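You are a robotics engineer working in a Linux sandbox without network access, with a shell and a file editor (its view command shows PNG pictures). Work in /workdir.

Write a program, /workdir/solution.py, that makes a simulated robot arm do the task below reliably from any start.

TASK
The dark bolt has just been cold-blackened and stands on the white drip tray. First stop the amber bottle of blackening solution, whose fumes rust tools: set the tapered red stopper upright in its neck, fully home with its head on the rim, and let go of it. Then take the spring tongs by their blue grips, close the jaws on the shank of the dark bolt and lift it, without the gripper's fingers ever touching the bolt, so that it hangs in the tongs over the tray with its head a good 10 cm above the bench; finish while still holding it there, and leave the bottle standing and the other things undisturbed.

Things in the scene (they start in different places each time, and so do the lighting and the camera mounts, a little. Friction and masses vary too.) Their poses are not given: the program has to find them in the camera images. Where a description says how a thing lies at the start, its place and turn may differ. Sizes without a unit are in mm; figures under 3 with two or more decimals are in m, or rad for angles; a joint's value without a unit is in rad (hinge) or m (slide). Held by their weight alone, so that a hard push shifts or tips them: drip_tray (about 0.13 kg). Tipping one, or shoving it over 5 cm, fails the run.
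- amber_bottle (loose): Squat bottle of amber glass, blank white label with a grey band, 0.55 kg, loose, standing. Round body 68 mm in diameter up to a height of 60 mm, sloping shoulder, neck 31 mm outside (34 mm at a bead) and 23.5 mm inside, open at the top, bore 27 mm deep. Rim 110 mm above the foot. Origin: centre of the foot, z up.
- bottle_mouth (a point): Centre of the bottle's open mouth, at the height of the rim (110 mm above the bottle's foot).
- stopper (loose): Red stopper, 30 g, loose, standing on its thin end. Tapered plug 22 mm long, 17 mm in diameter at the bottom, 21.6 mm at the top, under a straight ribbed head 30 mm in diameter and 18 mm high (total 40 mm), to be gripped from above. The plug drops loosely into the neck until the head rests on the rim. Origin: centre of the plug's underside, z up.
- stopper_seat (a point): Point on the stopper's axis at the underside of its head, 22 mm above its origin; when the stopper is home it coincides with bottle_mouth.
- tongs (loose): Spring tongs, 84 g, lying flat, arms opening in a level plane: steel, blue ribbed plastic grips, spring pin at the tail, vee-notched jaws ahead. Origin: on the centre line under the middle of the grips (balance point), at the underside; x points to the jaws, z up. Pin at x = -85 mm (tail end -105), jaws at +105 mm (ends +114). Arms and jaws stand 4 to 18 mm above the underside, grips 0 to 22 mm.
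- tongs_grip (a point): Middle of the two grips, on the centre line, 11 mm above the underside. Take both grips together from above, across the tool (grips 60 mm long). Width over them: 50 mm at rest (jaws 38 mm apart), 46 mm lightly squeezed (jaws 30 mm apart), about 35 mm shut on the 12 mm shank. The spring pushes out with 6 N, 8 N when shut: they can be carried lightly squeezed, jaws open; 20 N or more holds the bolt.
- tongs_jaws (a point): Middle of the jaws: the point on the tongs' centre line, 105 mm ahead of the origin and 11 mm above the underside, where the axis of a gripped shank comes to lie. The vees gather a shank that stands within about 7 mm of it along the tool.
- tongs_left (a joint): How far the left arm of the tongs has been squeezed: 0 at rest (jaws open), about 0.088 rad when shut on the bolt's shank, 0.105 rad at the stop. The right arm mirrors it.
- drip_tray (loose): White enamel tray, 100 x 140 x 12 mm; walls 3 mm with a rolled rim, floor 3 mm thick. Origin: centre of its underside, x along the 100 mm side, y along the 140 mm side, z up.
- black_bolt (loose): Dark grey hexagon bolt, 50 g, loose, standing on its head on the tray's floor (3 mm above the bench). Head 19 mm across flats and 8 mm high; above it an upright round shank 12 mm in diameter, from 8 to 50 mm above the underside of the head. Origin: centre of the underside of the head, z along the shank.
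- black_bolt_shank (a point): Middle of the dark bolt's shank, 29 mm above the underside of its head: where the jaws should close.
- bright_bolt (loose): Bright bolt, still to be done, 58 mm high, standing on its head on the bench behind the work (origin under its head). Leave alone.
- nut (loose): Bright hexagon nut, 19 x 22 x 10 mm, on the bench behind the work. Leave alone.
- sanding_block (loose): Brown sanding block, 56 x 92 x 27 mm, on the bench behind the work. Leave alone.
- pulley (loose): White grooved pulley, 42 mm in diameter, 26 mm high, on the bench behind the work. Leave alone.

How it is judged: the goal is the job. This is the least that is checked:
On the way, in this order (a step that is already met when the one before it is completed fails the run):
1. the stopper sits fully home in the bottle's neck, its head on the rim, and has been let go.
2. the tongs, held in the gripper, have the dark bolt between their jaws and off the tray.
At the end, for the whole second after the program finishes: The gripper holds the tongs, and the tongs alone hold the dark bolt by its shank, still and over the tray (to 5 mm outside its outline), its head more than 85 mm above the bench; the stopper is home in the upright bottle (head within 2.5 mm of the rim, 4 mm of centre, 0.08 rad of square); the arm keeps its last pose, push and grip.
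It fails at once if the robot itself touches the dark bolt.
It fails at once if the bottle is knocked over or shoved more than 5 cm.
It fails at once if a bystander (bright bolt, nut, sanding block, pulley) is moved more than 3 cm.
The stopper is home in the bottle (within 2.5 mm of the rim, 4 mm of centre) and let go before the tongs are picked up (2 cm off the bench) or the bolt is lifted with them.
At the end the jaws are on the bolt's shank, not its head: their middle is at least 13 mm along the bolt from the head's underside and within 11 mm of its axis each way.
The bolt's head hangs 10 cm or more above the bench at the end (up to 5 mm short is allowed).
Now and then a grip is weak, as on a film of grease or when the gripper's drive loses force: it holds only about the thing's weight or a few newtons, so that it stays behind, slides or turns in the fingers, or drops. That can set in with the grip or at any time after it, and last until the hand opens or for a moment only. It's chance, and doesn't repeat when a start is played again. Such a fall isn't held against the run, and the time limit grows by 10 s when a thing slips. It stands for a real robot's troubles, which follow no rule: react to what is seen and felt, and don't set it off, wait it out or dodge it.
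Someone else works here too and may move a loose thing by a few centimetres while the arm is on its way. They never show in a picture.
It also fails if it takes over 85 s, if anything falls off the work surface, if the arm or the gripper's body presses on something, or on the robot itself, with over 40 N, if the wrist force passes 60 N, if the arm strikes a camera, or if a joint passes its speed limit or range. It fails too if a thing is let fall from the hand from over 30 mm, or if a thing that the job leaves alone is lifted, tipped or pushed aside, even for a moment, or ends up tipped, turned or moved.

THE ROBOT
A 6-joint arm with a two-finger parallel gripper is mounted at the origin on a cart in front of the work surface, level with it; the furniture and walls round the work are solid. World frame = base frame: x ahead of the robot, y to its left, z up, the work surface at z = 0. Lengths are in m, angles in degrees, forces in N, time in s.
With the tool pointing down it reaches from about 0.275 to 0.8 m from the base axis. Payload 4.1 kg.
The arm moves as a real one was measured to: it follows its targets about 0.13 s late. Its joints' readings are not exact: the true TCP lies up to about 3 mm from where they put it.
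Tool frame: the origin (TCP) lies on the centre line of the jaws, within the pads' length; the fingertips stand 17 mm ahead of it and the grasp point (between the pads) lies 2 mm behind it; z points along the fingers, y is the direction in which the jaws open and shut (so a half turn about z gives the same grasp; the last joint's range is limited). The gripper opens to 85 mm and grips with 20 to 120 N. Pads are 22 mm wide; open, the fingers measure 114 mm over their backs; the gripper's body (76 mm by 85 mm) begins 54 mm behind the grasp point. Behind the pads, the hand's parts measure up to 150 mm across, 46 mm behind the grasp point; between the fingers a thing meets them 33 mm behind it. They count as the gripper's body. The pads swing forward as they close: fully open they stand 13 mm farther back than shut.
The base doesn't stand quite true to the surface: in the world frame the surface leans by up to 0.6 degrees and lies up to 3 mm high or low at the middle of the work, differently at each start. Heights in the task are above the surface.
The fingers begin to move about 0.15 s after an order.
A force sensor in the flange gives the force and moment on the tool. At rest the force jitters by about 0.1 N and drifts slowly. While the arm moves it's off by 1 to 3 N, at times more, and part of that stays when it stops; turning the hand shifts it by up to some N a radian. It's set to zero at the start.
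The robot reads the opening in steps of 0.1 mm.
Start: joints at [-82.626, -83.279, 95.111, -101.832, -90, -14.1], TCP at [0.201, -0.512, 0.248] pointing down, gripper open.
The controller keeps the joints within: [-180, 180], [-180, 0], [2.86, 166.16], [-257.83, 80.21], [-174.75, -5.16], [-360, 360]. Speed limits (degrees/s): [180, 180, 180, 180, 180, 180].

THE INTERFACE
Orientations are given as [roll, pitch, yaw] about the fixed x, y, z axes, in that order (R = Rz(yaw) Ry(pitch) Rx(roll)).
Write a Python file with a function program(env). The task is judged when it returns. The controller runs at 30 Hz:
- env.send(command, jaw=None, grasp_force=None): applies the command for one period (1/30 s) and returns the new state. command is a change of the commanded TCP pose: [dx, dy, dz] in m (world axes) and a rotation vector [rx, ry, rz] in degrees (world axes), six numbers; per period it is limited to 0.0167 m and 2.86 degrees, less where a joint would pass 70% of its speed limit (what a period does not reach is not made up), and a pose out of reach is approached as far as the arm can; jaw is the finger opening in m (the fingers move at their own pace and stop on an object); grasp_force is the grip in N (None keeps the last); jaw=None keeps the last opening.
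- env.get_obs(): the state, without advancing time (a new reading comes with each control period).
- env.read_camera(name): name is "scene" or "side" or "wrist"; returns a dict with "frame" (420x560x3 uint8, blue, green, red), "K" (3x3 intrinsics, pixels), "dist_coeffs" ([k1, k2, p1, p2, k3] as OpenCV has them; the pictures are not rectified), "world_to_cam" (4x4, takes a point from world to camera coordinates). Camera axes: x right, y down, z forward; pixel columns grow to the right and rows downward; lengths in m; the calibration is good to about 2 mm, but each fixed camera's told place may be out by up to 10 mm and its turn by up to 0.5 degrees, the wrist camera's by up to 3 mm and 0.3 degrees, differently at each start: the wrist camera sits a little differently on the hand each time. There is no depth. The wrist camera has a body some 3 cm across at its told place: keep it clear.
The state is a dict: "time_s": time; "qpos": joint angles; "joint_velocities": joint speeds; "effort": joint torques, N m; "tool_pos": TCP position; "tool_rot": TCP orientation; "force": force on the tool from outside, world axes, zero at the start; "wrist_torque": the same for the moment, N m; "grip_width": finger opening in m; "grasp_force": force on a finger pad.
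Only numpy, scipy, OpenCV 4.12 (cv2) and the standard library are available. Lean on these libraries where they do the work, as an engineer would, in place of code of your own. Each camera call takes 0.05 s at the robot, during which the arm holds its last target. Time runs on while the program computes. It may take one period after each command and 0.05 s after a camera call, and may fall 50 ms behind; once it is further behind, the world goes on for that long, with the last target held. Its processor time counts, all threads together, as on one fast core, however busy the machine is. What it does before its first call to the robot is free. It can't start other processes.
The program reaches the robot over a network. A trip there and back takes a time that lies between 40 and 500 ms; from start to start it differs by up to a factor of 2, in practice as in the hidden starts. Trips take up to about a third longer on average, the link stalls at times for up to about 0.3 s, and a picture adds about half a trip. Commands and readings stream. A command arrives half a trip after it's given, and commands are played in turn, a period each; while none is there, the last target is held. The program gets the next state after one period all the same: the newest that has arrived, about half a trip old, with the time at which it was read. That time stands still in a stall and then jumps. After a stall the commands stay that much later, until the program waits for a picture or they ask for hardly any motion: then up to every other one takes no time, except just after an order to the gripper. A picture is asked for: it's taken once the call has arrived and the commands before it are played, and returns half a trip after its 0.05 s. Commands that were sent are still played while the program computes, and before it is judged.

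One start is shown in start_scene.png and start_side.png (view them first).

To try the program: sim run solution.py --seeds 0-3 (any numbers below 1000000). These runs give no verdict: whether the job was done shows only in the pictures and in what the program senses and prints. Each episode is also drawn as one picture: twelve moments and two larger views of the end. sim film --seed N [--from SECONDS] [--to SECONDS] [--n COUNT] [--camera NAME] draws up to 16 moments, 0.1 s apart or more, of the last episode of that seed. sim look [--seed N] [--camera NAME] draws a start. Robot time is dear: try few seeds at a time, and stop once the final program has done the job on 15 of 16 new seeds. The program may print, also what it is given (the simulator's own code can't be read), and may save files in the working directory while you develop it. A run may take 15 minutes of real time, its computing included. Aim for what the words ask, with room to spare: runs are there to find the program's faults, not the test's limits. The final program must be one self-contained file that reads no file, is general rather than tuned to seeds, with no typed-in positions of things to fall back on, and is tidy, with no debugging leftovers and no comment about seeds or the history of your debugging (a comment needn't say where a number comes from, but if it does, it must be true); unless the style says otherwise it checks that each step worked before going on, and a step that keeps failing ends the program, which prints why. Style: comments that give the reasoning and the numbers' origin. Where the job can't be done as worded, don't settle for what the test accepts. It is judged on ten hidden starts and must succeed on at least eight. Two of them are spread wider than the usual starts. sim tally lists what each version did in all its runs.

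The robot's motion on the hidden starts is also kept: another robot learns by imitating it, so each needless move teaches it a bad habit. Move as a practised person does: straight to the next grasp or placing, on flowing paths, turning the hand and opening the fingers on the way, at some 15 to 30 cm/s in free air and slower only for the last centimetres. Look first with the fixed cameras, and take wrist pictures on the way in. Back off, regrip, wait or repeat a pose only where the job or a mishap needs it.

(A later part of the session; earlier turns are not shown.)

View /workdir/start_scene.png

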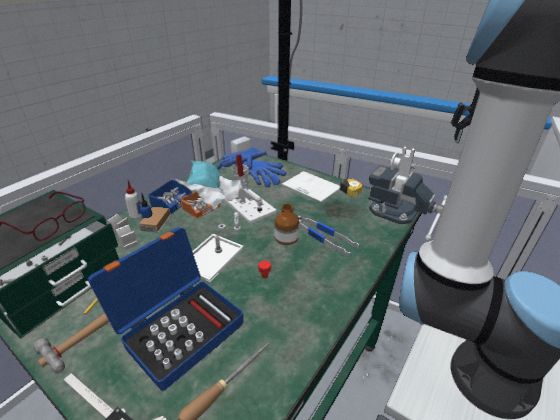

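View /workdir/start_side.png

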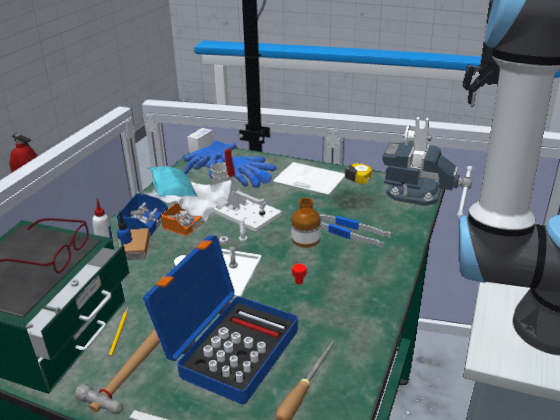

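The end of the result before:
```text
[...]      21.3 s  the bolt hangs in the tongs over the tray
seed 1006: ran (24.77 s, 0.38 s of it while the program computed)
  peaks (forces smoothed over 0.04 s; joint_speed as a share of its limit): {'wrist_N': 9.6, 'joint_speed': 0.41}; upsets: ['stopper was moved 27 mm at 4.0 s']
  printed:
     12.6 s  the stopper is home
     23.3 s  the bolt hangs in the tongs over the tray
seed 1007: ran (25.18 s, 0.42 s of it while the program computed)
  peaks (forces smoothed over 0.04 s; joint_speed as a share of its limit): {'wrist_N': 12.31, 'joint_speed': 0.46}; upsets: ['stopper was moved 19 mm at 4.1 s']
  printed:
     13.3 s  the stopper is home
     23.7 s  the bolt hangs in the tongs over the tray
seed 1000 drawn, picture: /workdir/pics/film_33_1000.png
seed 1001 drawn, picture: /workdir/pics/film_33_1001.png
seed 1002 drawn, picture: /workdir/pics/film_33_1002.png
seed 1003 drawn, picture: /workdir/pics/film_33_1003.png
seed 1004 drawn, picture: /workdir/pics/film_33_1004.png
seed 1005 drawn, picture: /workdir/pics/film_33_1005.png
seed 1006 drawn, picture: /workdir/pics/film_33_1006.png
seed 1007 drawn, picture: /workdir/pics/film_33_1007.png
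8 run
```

```bash
cd /workdir; sim run solution.py --seeds 1008-1015 | grep -v drawn; python3 - <<'E'
import cv2,glob,numpy as np
for j in range(2):
    T=[]
    for s in range(1000+8*j,1008+8*j):
        im=cv2.imread(sorted(glob.glob(f'pics/film_*_{s}.png'))[-1]); a=im[675:900,100:400]; b=im[730:1050,720:1120]
        t=np.hstack([cv2.resize(a,(300,400)),cv2.resize(b,(500,400),interpolation=cv2.INTER_CUBIC)]); cv2.putText(t,str(s),(5,390),0,.9,(0,255,255),2); T.append(t)
    cv2.imwrite(f'm{j}.png',np.vstack([np.hstack(T[i:i+2]) for i in range(0,8,2)]))
E
```

View /workdir/m0.png

View /workdir/m1.png

```text
seed 1008: ran (24.12 s, 0.51 s of it while the program computed)
  peaks (forces smoothed over 0.04 s; joint_speed as a share of its limit): {'wrist_N': 9.73, 'joint_speed': 0.31}; upsets: ['stopper was moved 19 mm at 3.8 s']
  printed:
     12.9 s  the stopper is home
     22.7 s  the bolt hangs in the tongs over the tray
seed 1009: ran (24.43 s, 0.49 s of it while the program computed)
  peaks (forces smoothed over 0.04 s; joint_speed as a share of its limit): {'wrist_N': 11.92, 'joint_speed': 0.28}; upsets: ['stopper was moved 32 mm at 4.0 s']
  printed:
     12.3 s  the stopper is home
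     23.0 s  the bolt hangs in the tongs over the tray
seed 1010: ran (23.32 s, 0.47 s of it while the program computed)
  peaks (forces smoothed over 0.04 s; joint_speed as a share of its limit): {'wrist_N': 10.66, 'joint_speed': 0.31}
  printed:
     12.1 s  the stopper is home
     21.9 s  the bolt hangs in the tongs over the tray
seed 1011: ran (25.14 s, 0.4 s of it while the program computed)
  peaks (forces smoothed over 0.04 s; joint_speed as a share of its limit): {'wrist_N': 10.91, 'joint_speed': 0.29}; upsets: ['stopper was moved 32 mm at 4.4 s']
  printed:
     13.3 s  the stopper is home
     23.7 s  the bolt hangs in the tongs over the tray
seed 1012: ran (21.47 s, 0.47 s of it while the program computed)
  peaks (forces smoothed over 0.04 s; joint_speed as a share of its limit): {'wrist_N': 11.48, 'joint_speed': 0.35}
  printed:
     10.7 s  the stopper is home
     20.1 s  the bolt hangs in the tongs over the tray
seed 1013: ran (22.88 s, 0.45 s of it while the program computed)
  peaks (forces smoothed over 0.04 s; joint_speed as a share of its limit): {'wrist_N': 11.34, 'joint_speed': 0.31}; upsets: ['stopper was moved 30 mm at 4.0 s']
  printed:
     11.9 s  the stopper is home
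     21.4 s  the bolt hangs in the tongs over the tray
seed 1014: ran (25.13 s, 0.45 s of it while the program computed)
  peaks (forces smoothed over 0.04 s; joint_speed as a share of its limit): {'wrist_N': 10.82, 'joint_speed': 0.28}
  printed:
     12.7 s  the stopper is home
     23.6 s  the bolt hangs in the tongs over the tray
seed 1015: ran (24.96 s, 0.5 s of it while the program computed)
  peaks (forces smoothed over 0.04 s; joint_speed as a share of its limit): {'wrist_N': 9.58, 'joint_speed': 0.32}; upsets: ['stopper was moved 29 mm at 4.5 s']
  printed:
     13.3 s  the stopper is home
     23.5 s  the bolt hangs in the tongs over the tray
8 run
```

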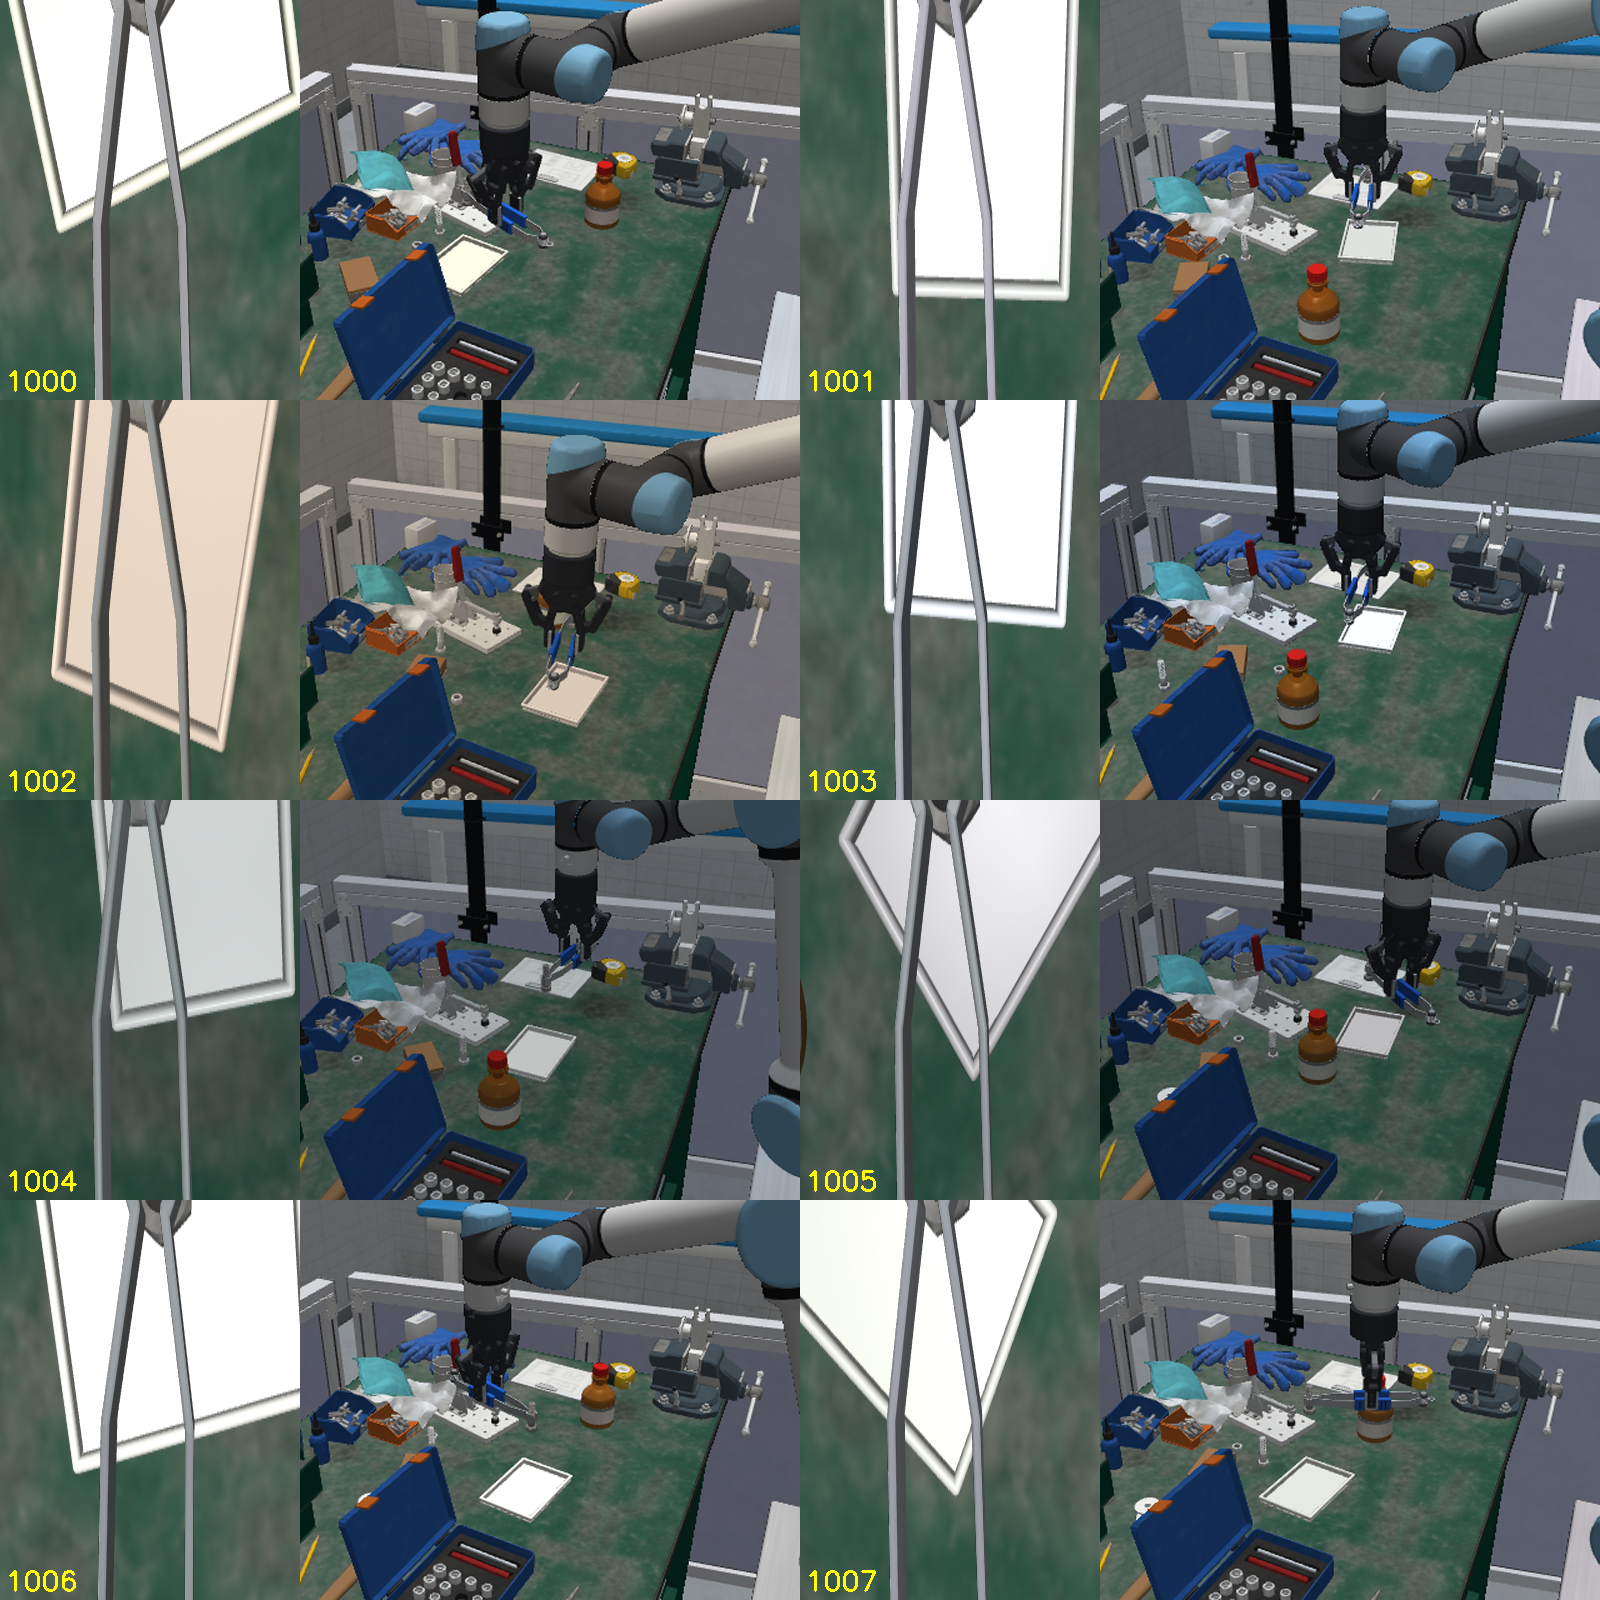

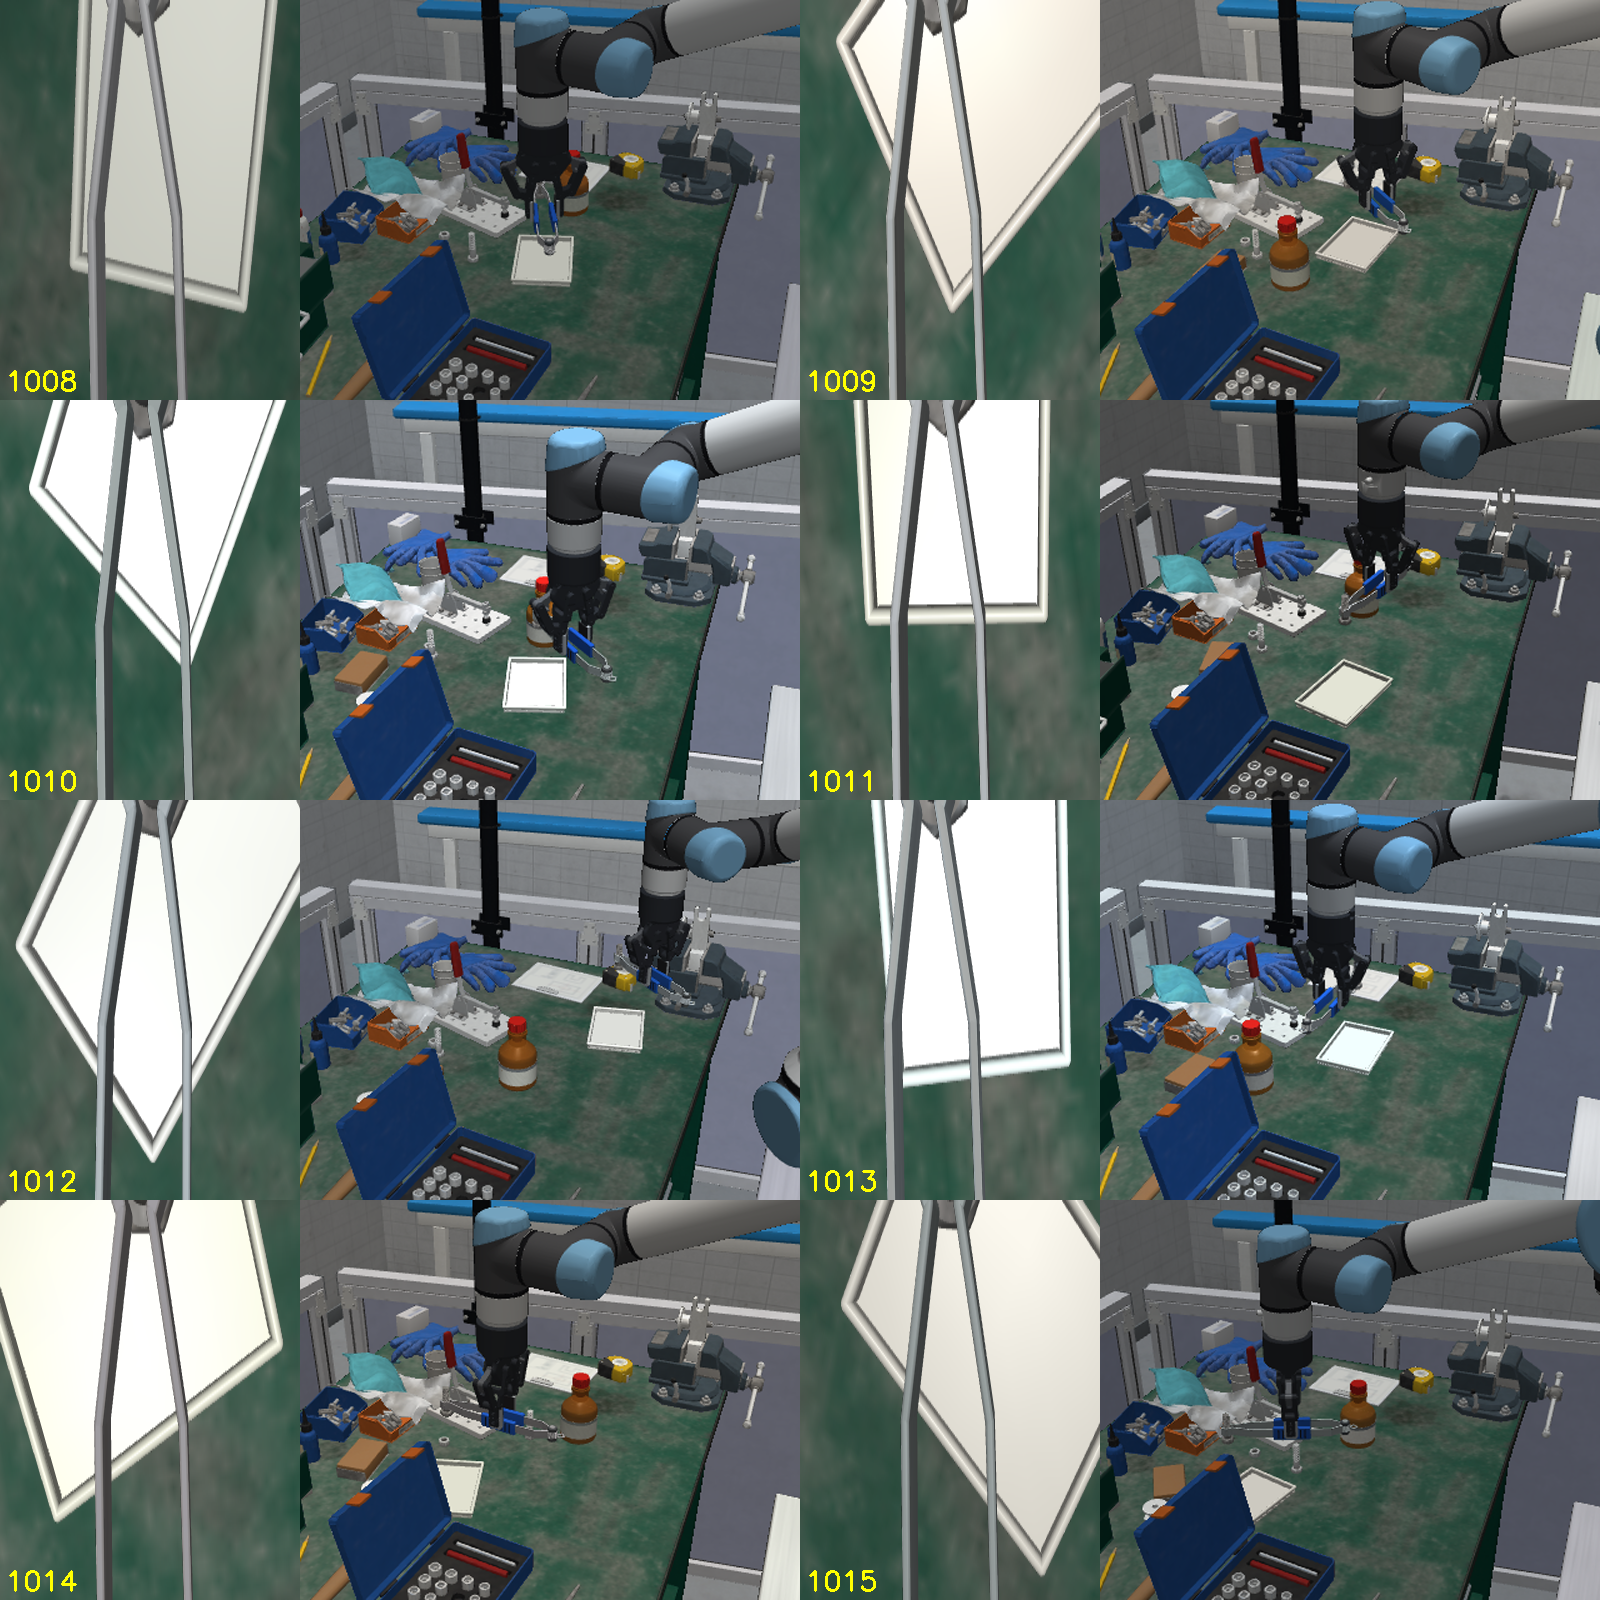

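```bash
cd /workdir; python3 - <<'E'
import subprocess,cv2,numpy as np
R=[]
for s,a,b in((1002,0,21.4),(1011,0,20),(1006,0,24.7),(1015,0,24.9)):
    p=subprocess.run(f'sim film --seed {s} --from {a} --to {b} --n 4 --camera side'.split(),capture_output=True,text=True).stdout.split()[-1]
    im=cv2.imread(p); print(im.shape); R.append(cv2.resize(im,None,fx=1700/im.shape[1],fy=1700/im.shape[1],interpolation=cv2.INTER_CUBIC))
cv2.imwrite('m.png',np.vstack(R))
E
sim tally; grep -n -i 'seed\|DBG\|open(' solution.py; grep -n 'print(' solution.py
```

View /workdir/m.png

```text
(900, 1200, 3)
(900, 1200, 3)
(900, 1200, 3)
(900, 1200, 3)
versions 1-1: 1 runs
version 2, probe.py: 1 runs, on seeds 0; peak wrist force 2 N, highest fall 0 mm, largest shift of a thing to be left alone 0 mm
version 3, dev.py: 1 runs, on seeds 0; peak wrist force 20 N, highest fall 0 mm, largest shift of a thing to be left alone 0 mm
version 4, dev.py: 4 runs, on seeds 1-4; peak wrist force 24 N, highest fall 0 mm, largest shift of a thing to be left alone 0 mm
version 5, dev.py: 6 runs, on seeds 15-16,18,27,39,44; peak wrist force 27 N, highest fall 42 mm, largest shift of a thing to be left alone 0 mm
version 6, i1.py: 2 runs, on seeds 5,7; peak wrist force 11 N, highest fall 52 mm, largest shift of a thing to be left alone 0 mm
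version 7, i2.py: 1 runs, on seeds 8; peak wrist force 9 N, highest fall 60 mm, largest shift of a thing to be left alone 0 mm
version 8, dev.py: 3 runs, on seeds 12,35,42; peak wrist force 17 N, highest fall 0 mm, largest shift of a thing to be left alone 13 mm
version 9, dev.py: 1 runs, on seeds 12; peak wrist force 11 N, highest fall 0 mm, largest shift of a thing to be left alone 7 mm
version 10, i1.py: 1 runs, on seeds 5; peak wrist force 11 N, highest fall 24 mm, largest shift of a thing to be left alone 0 mm
version 11, i2.py: 1 runs, on seeds 8; peak wrist force 10 N, highest fall 43 mm, largest shift of a thing to be left alone 0 mm
version 12, i3.py: 3 runs, on seeds 9,20,22; peak wrist force 11 N, highest fall 58 mm, largest shift of a thing to be left alone 1 mm
version 13, solution.py as it stands: 16 runs, on seeds 1000-1015; peak wrist force 14 N, highest fall 0 mm, largest shift of a thing to be left alone 0 mm
832:        print(f"{self.arm.time:5.1f} s  {text}")
1303:        print("Stopped:", reason)
```

```text
read_image /workdir/m.png failed: ret.returncode=1, ret.stderr=b'convert: the picture is 1700x5100 pixels; each side may be at most 4096\n'
```

```bash
cd /workdir; python3 -c "
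import cv2,numpy as np
im=cv2.imread('m.png');h=im.shape[0]//4;T=[cv2.resize(im[i*h:(i+1)*h],(1000,750),interpolation=cv2.INTER_AREA) for i in range(4)]
cv2.imwrite('m0.png',np.vstack([np.hstack(T[:2]),np.hstack(T[2:])]))"
```

View /workdir/m0.png

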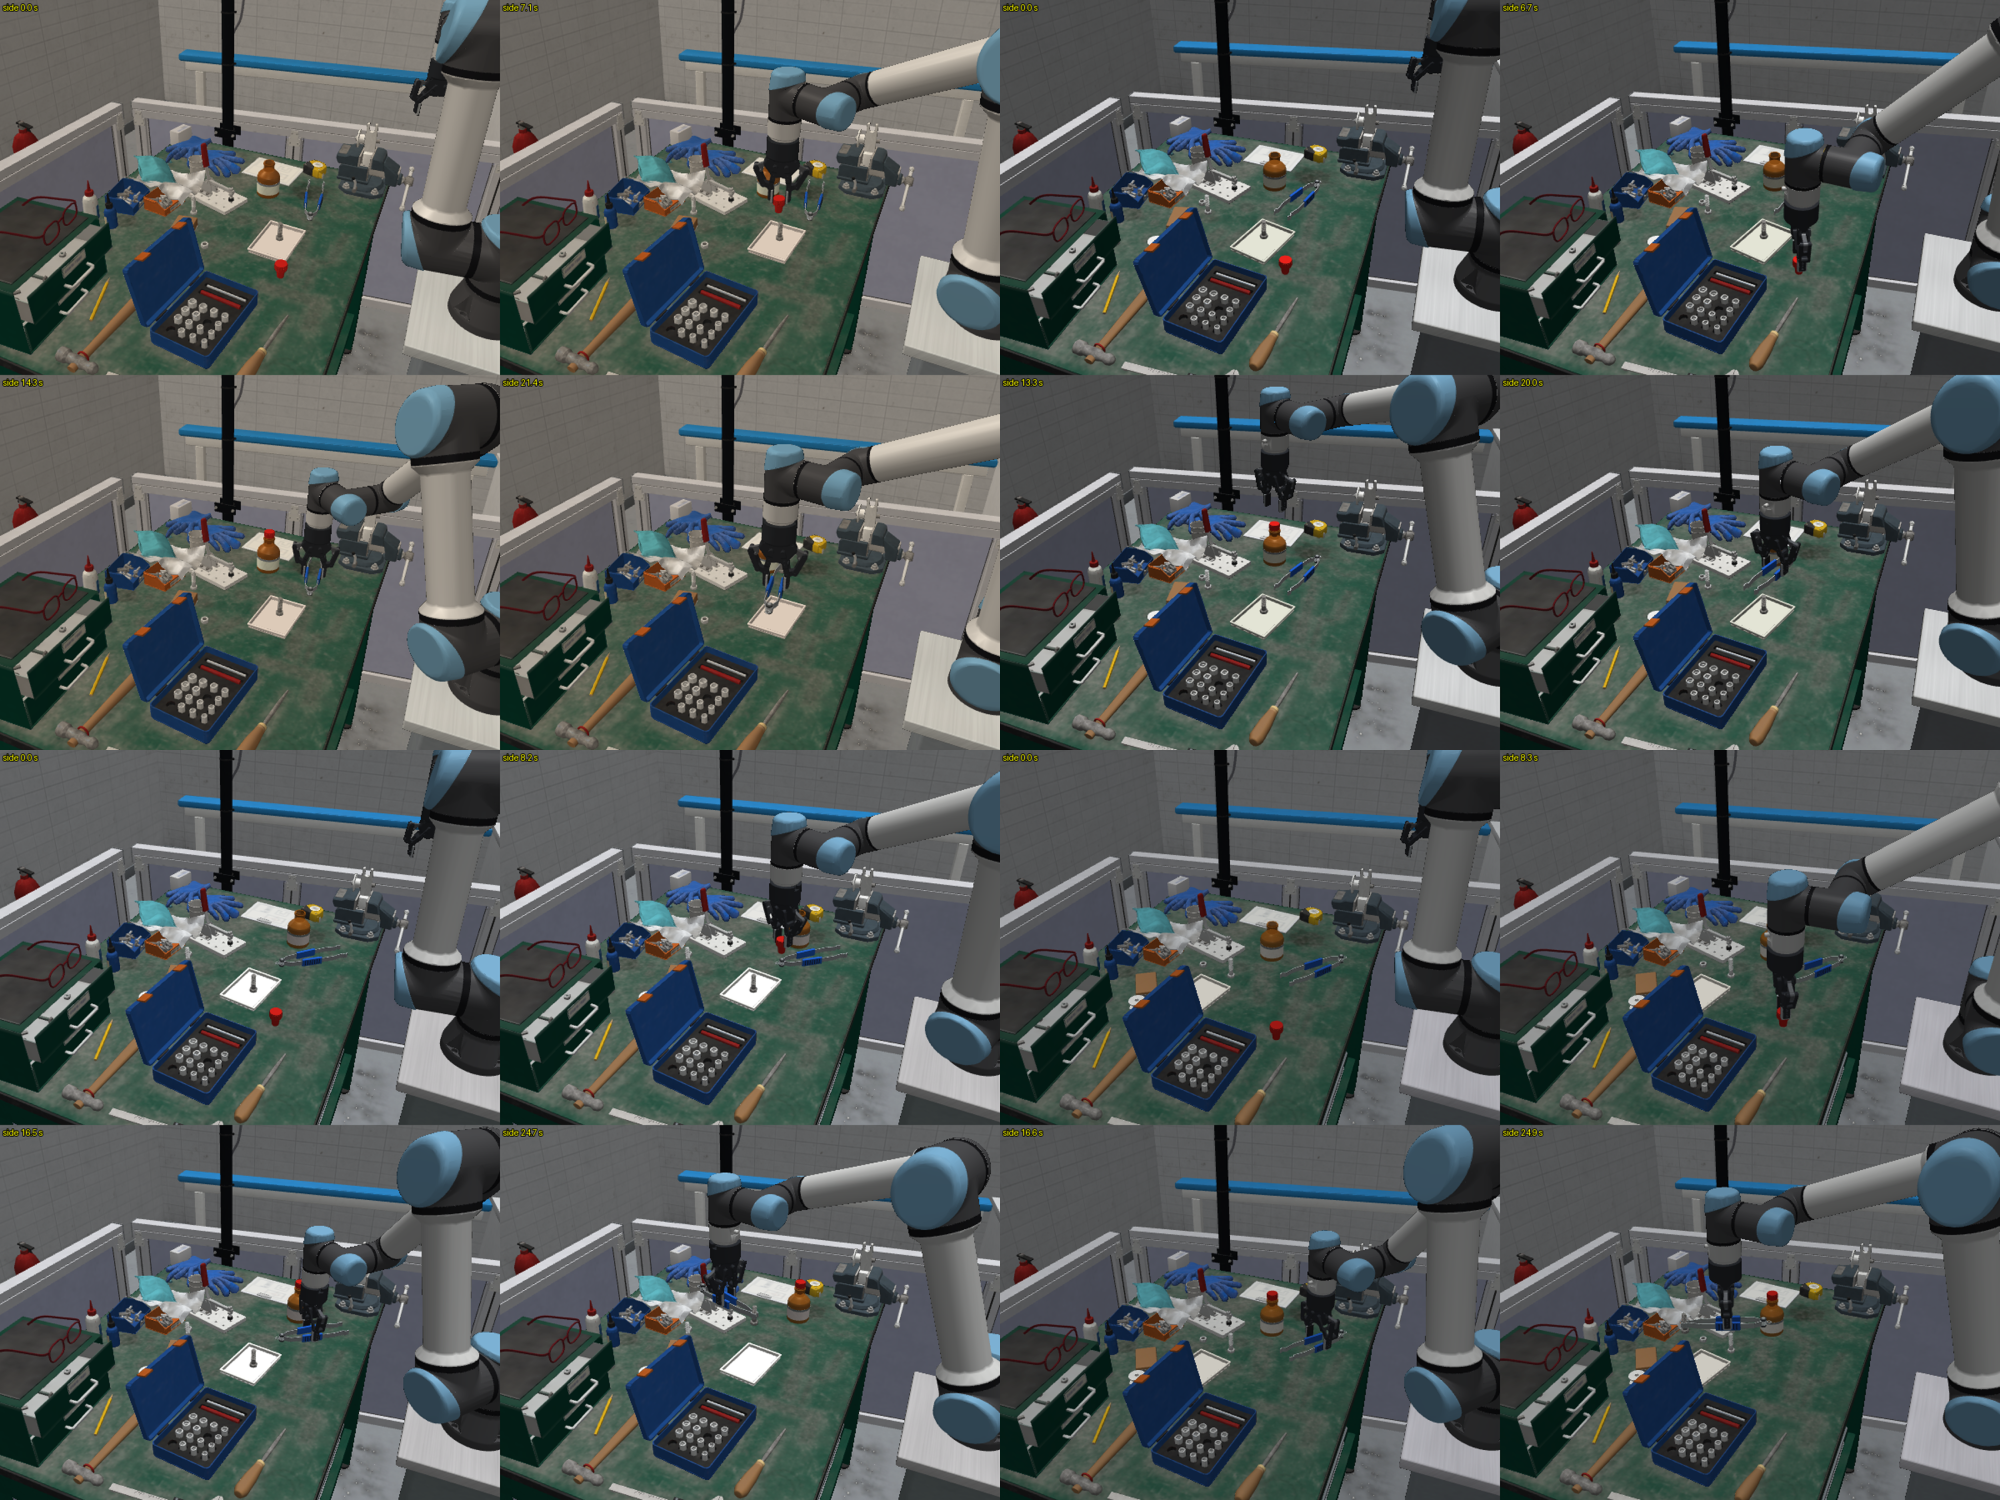

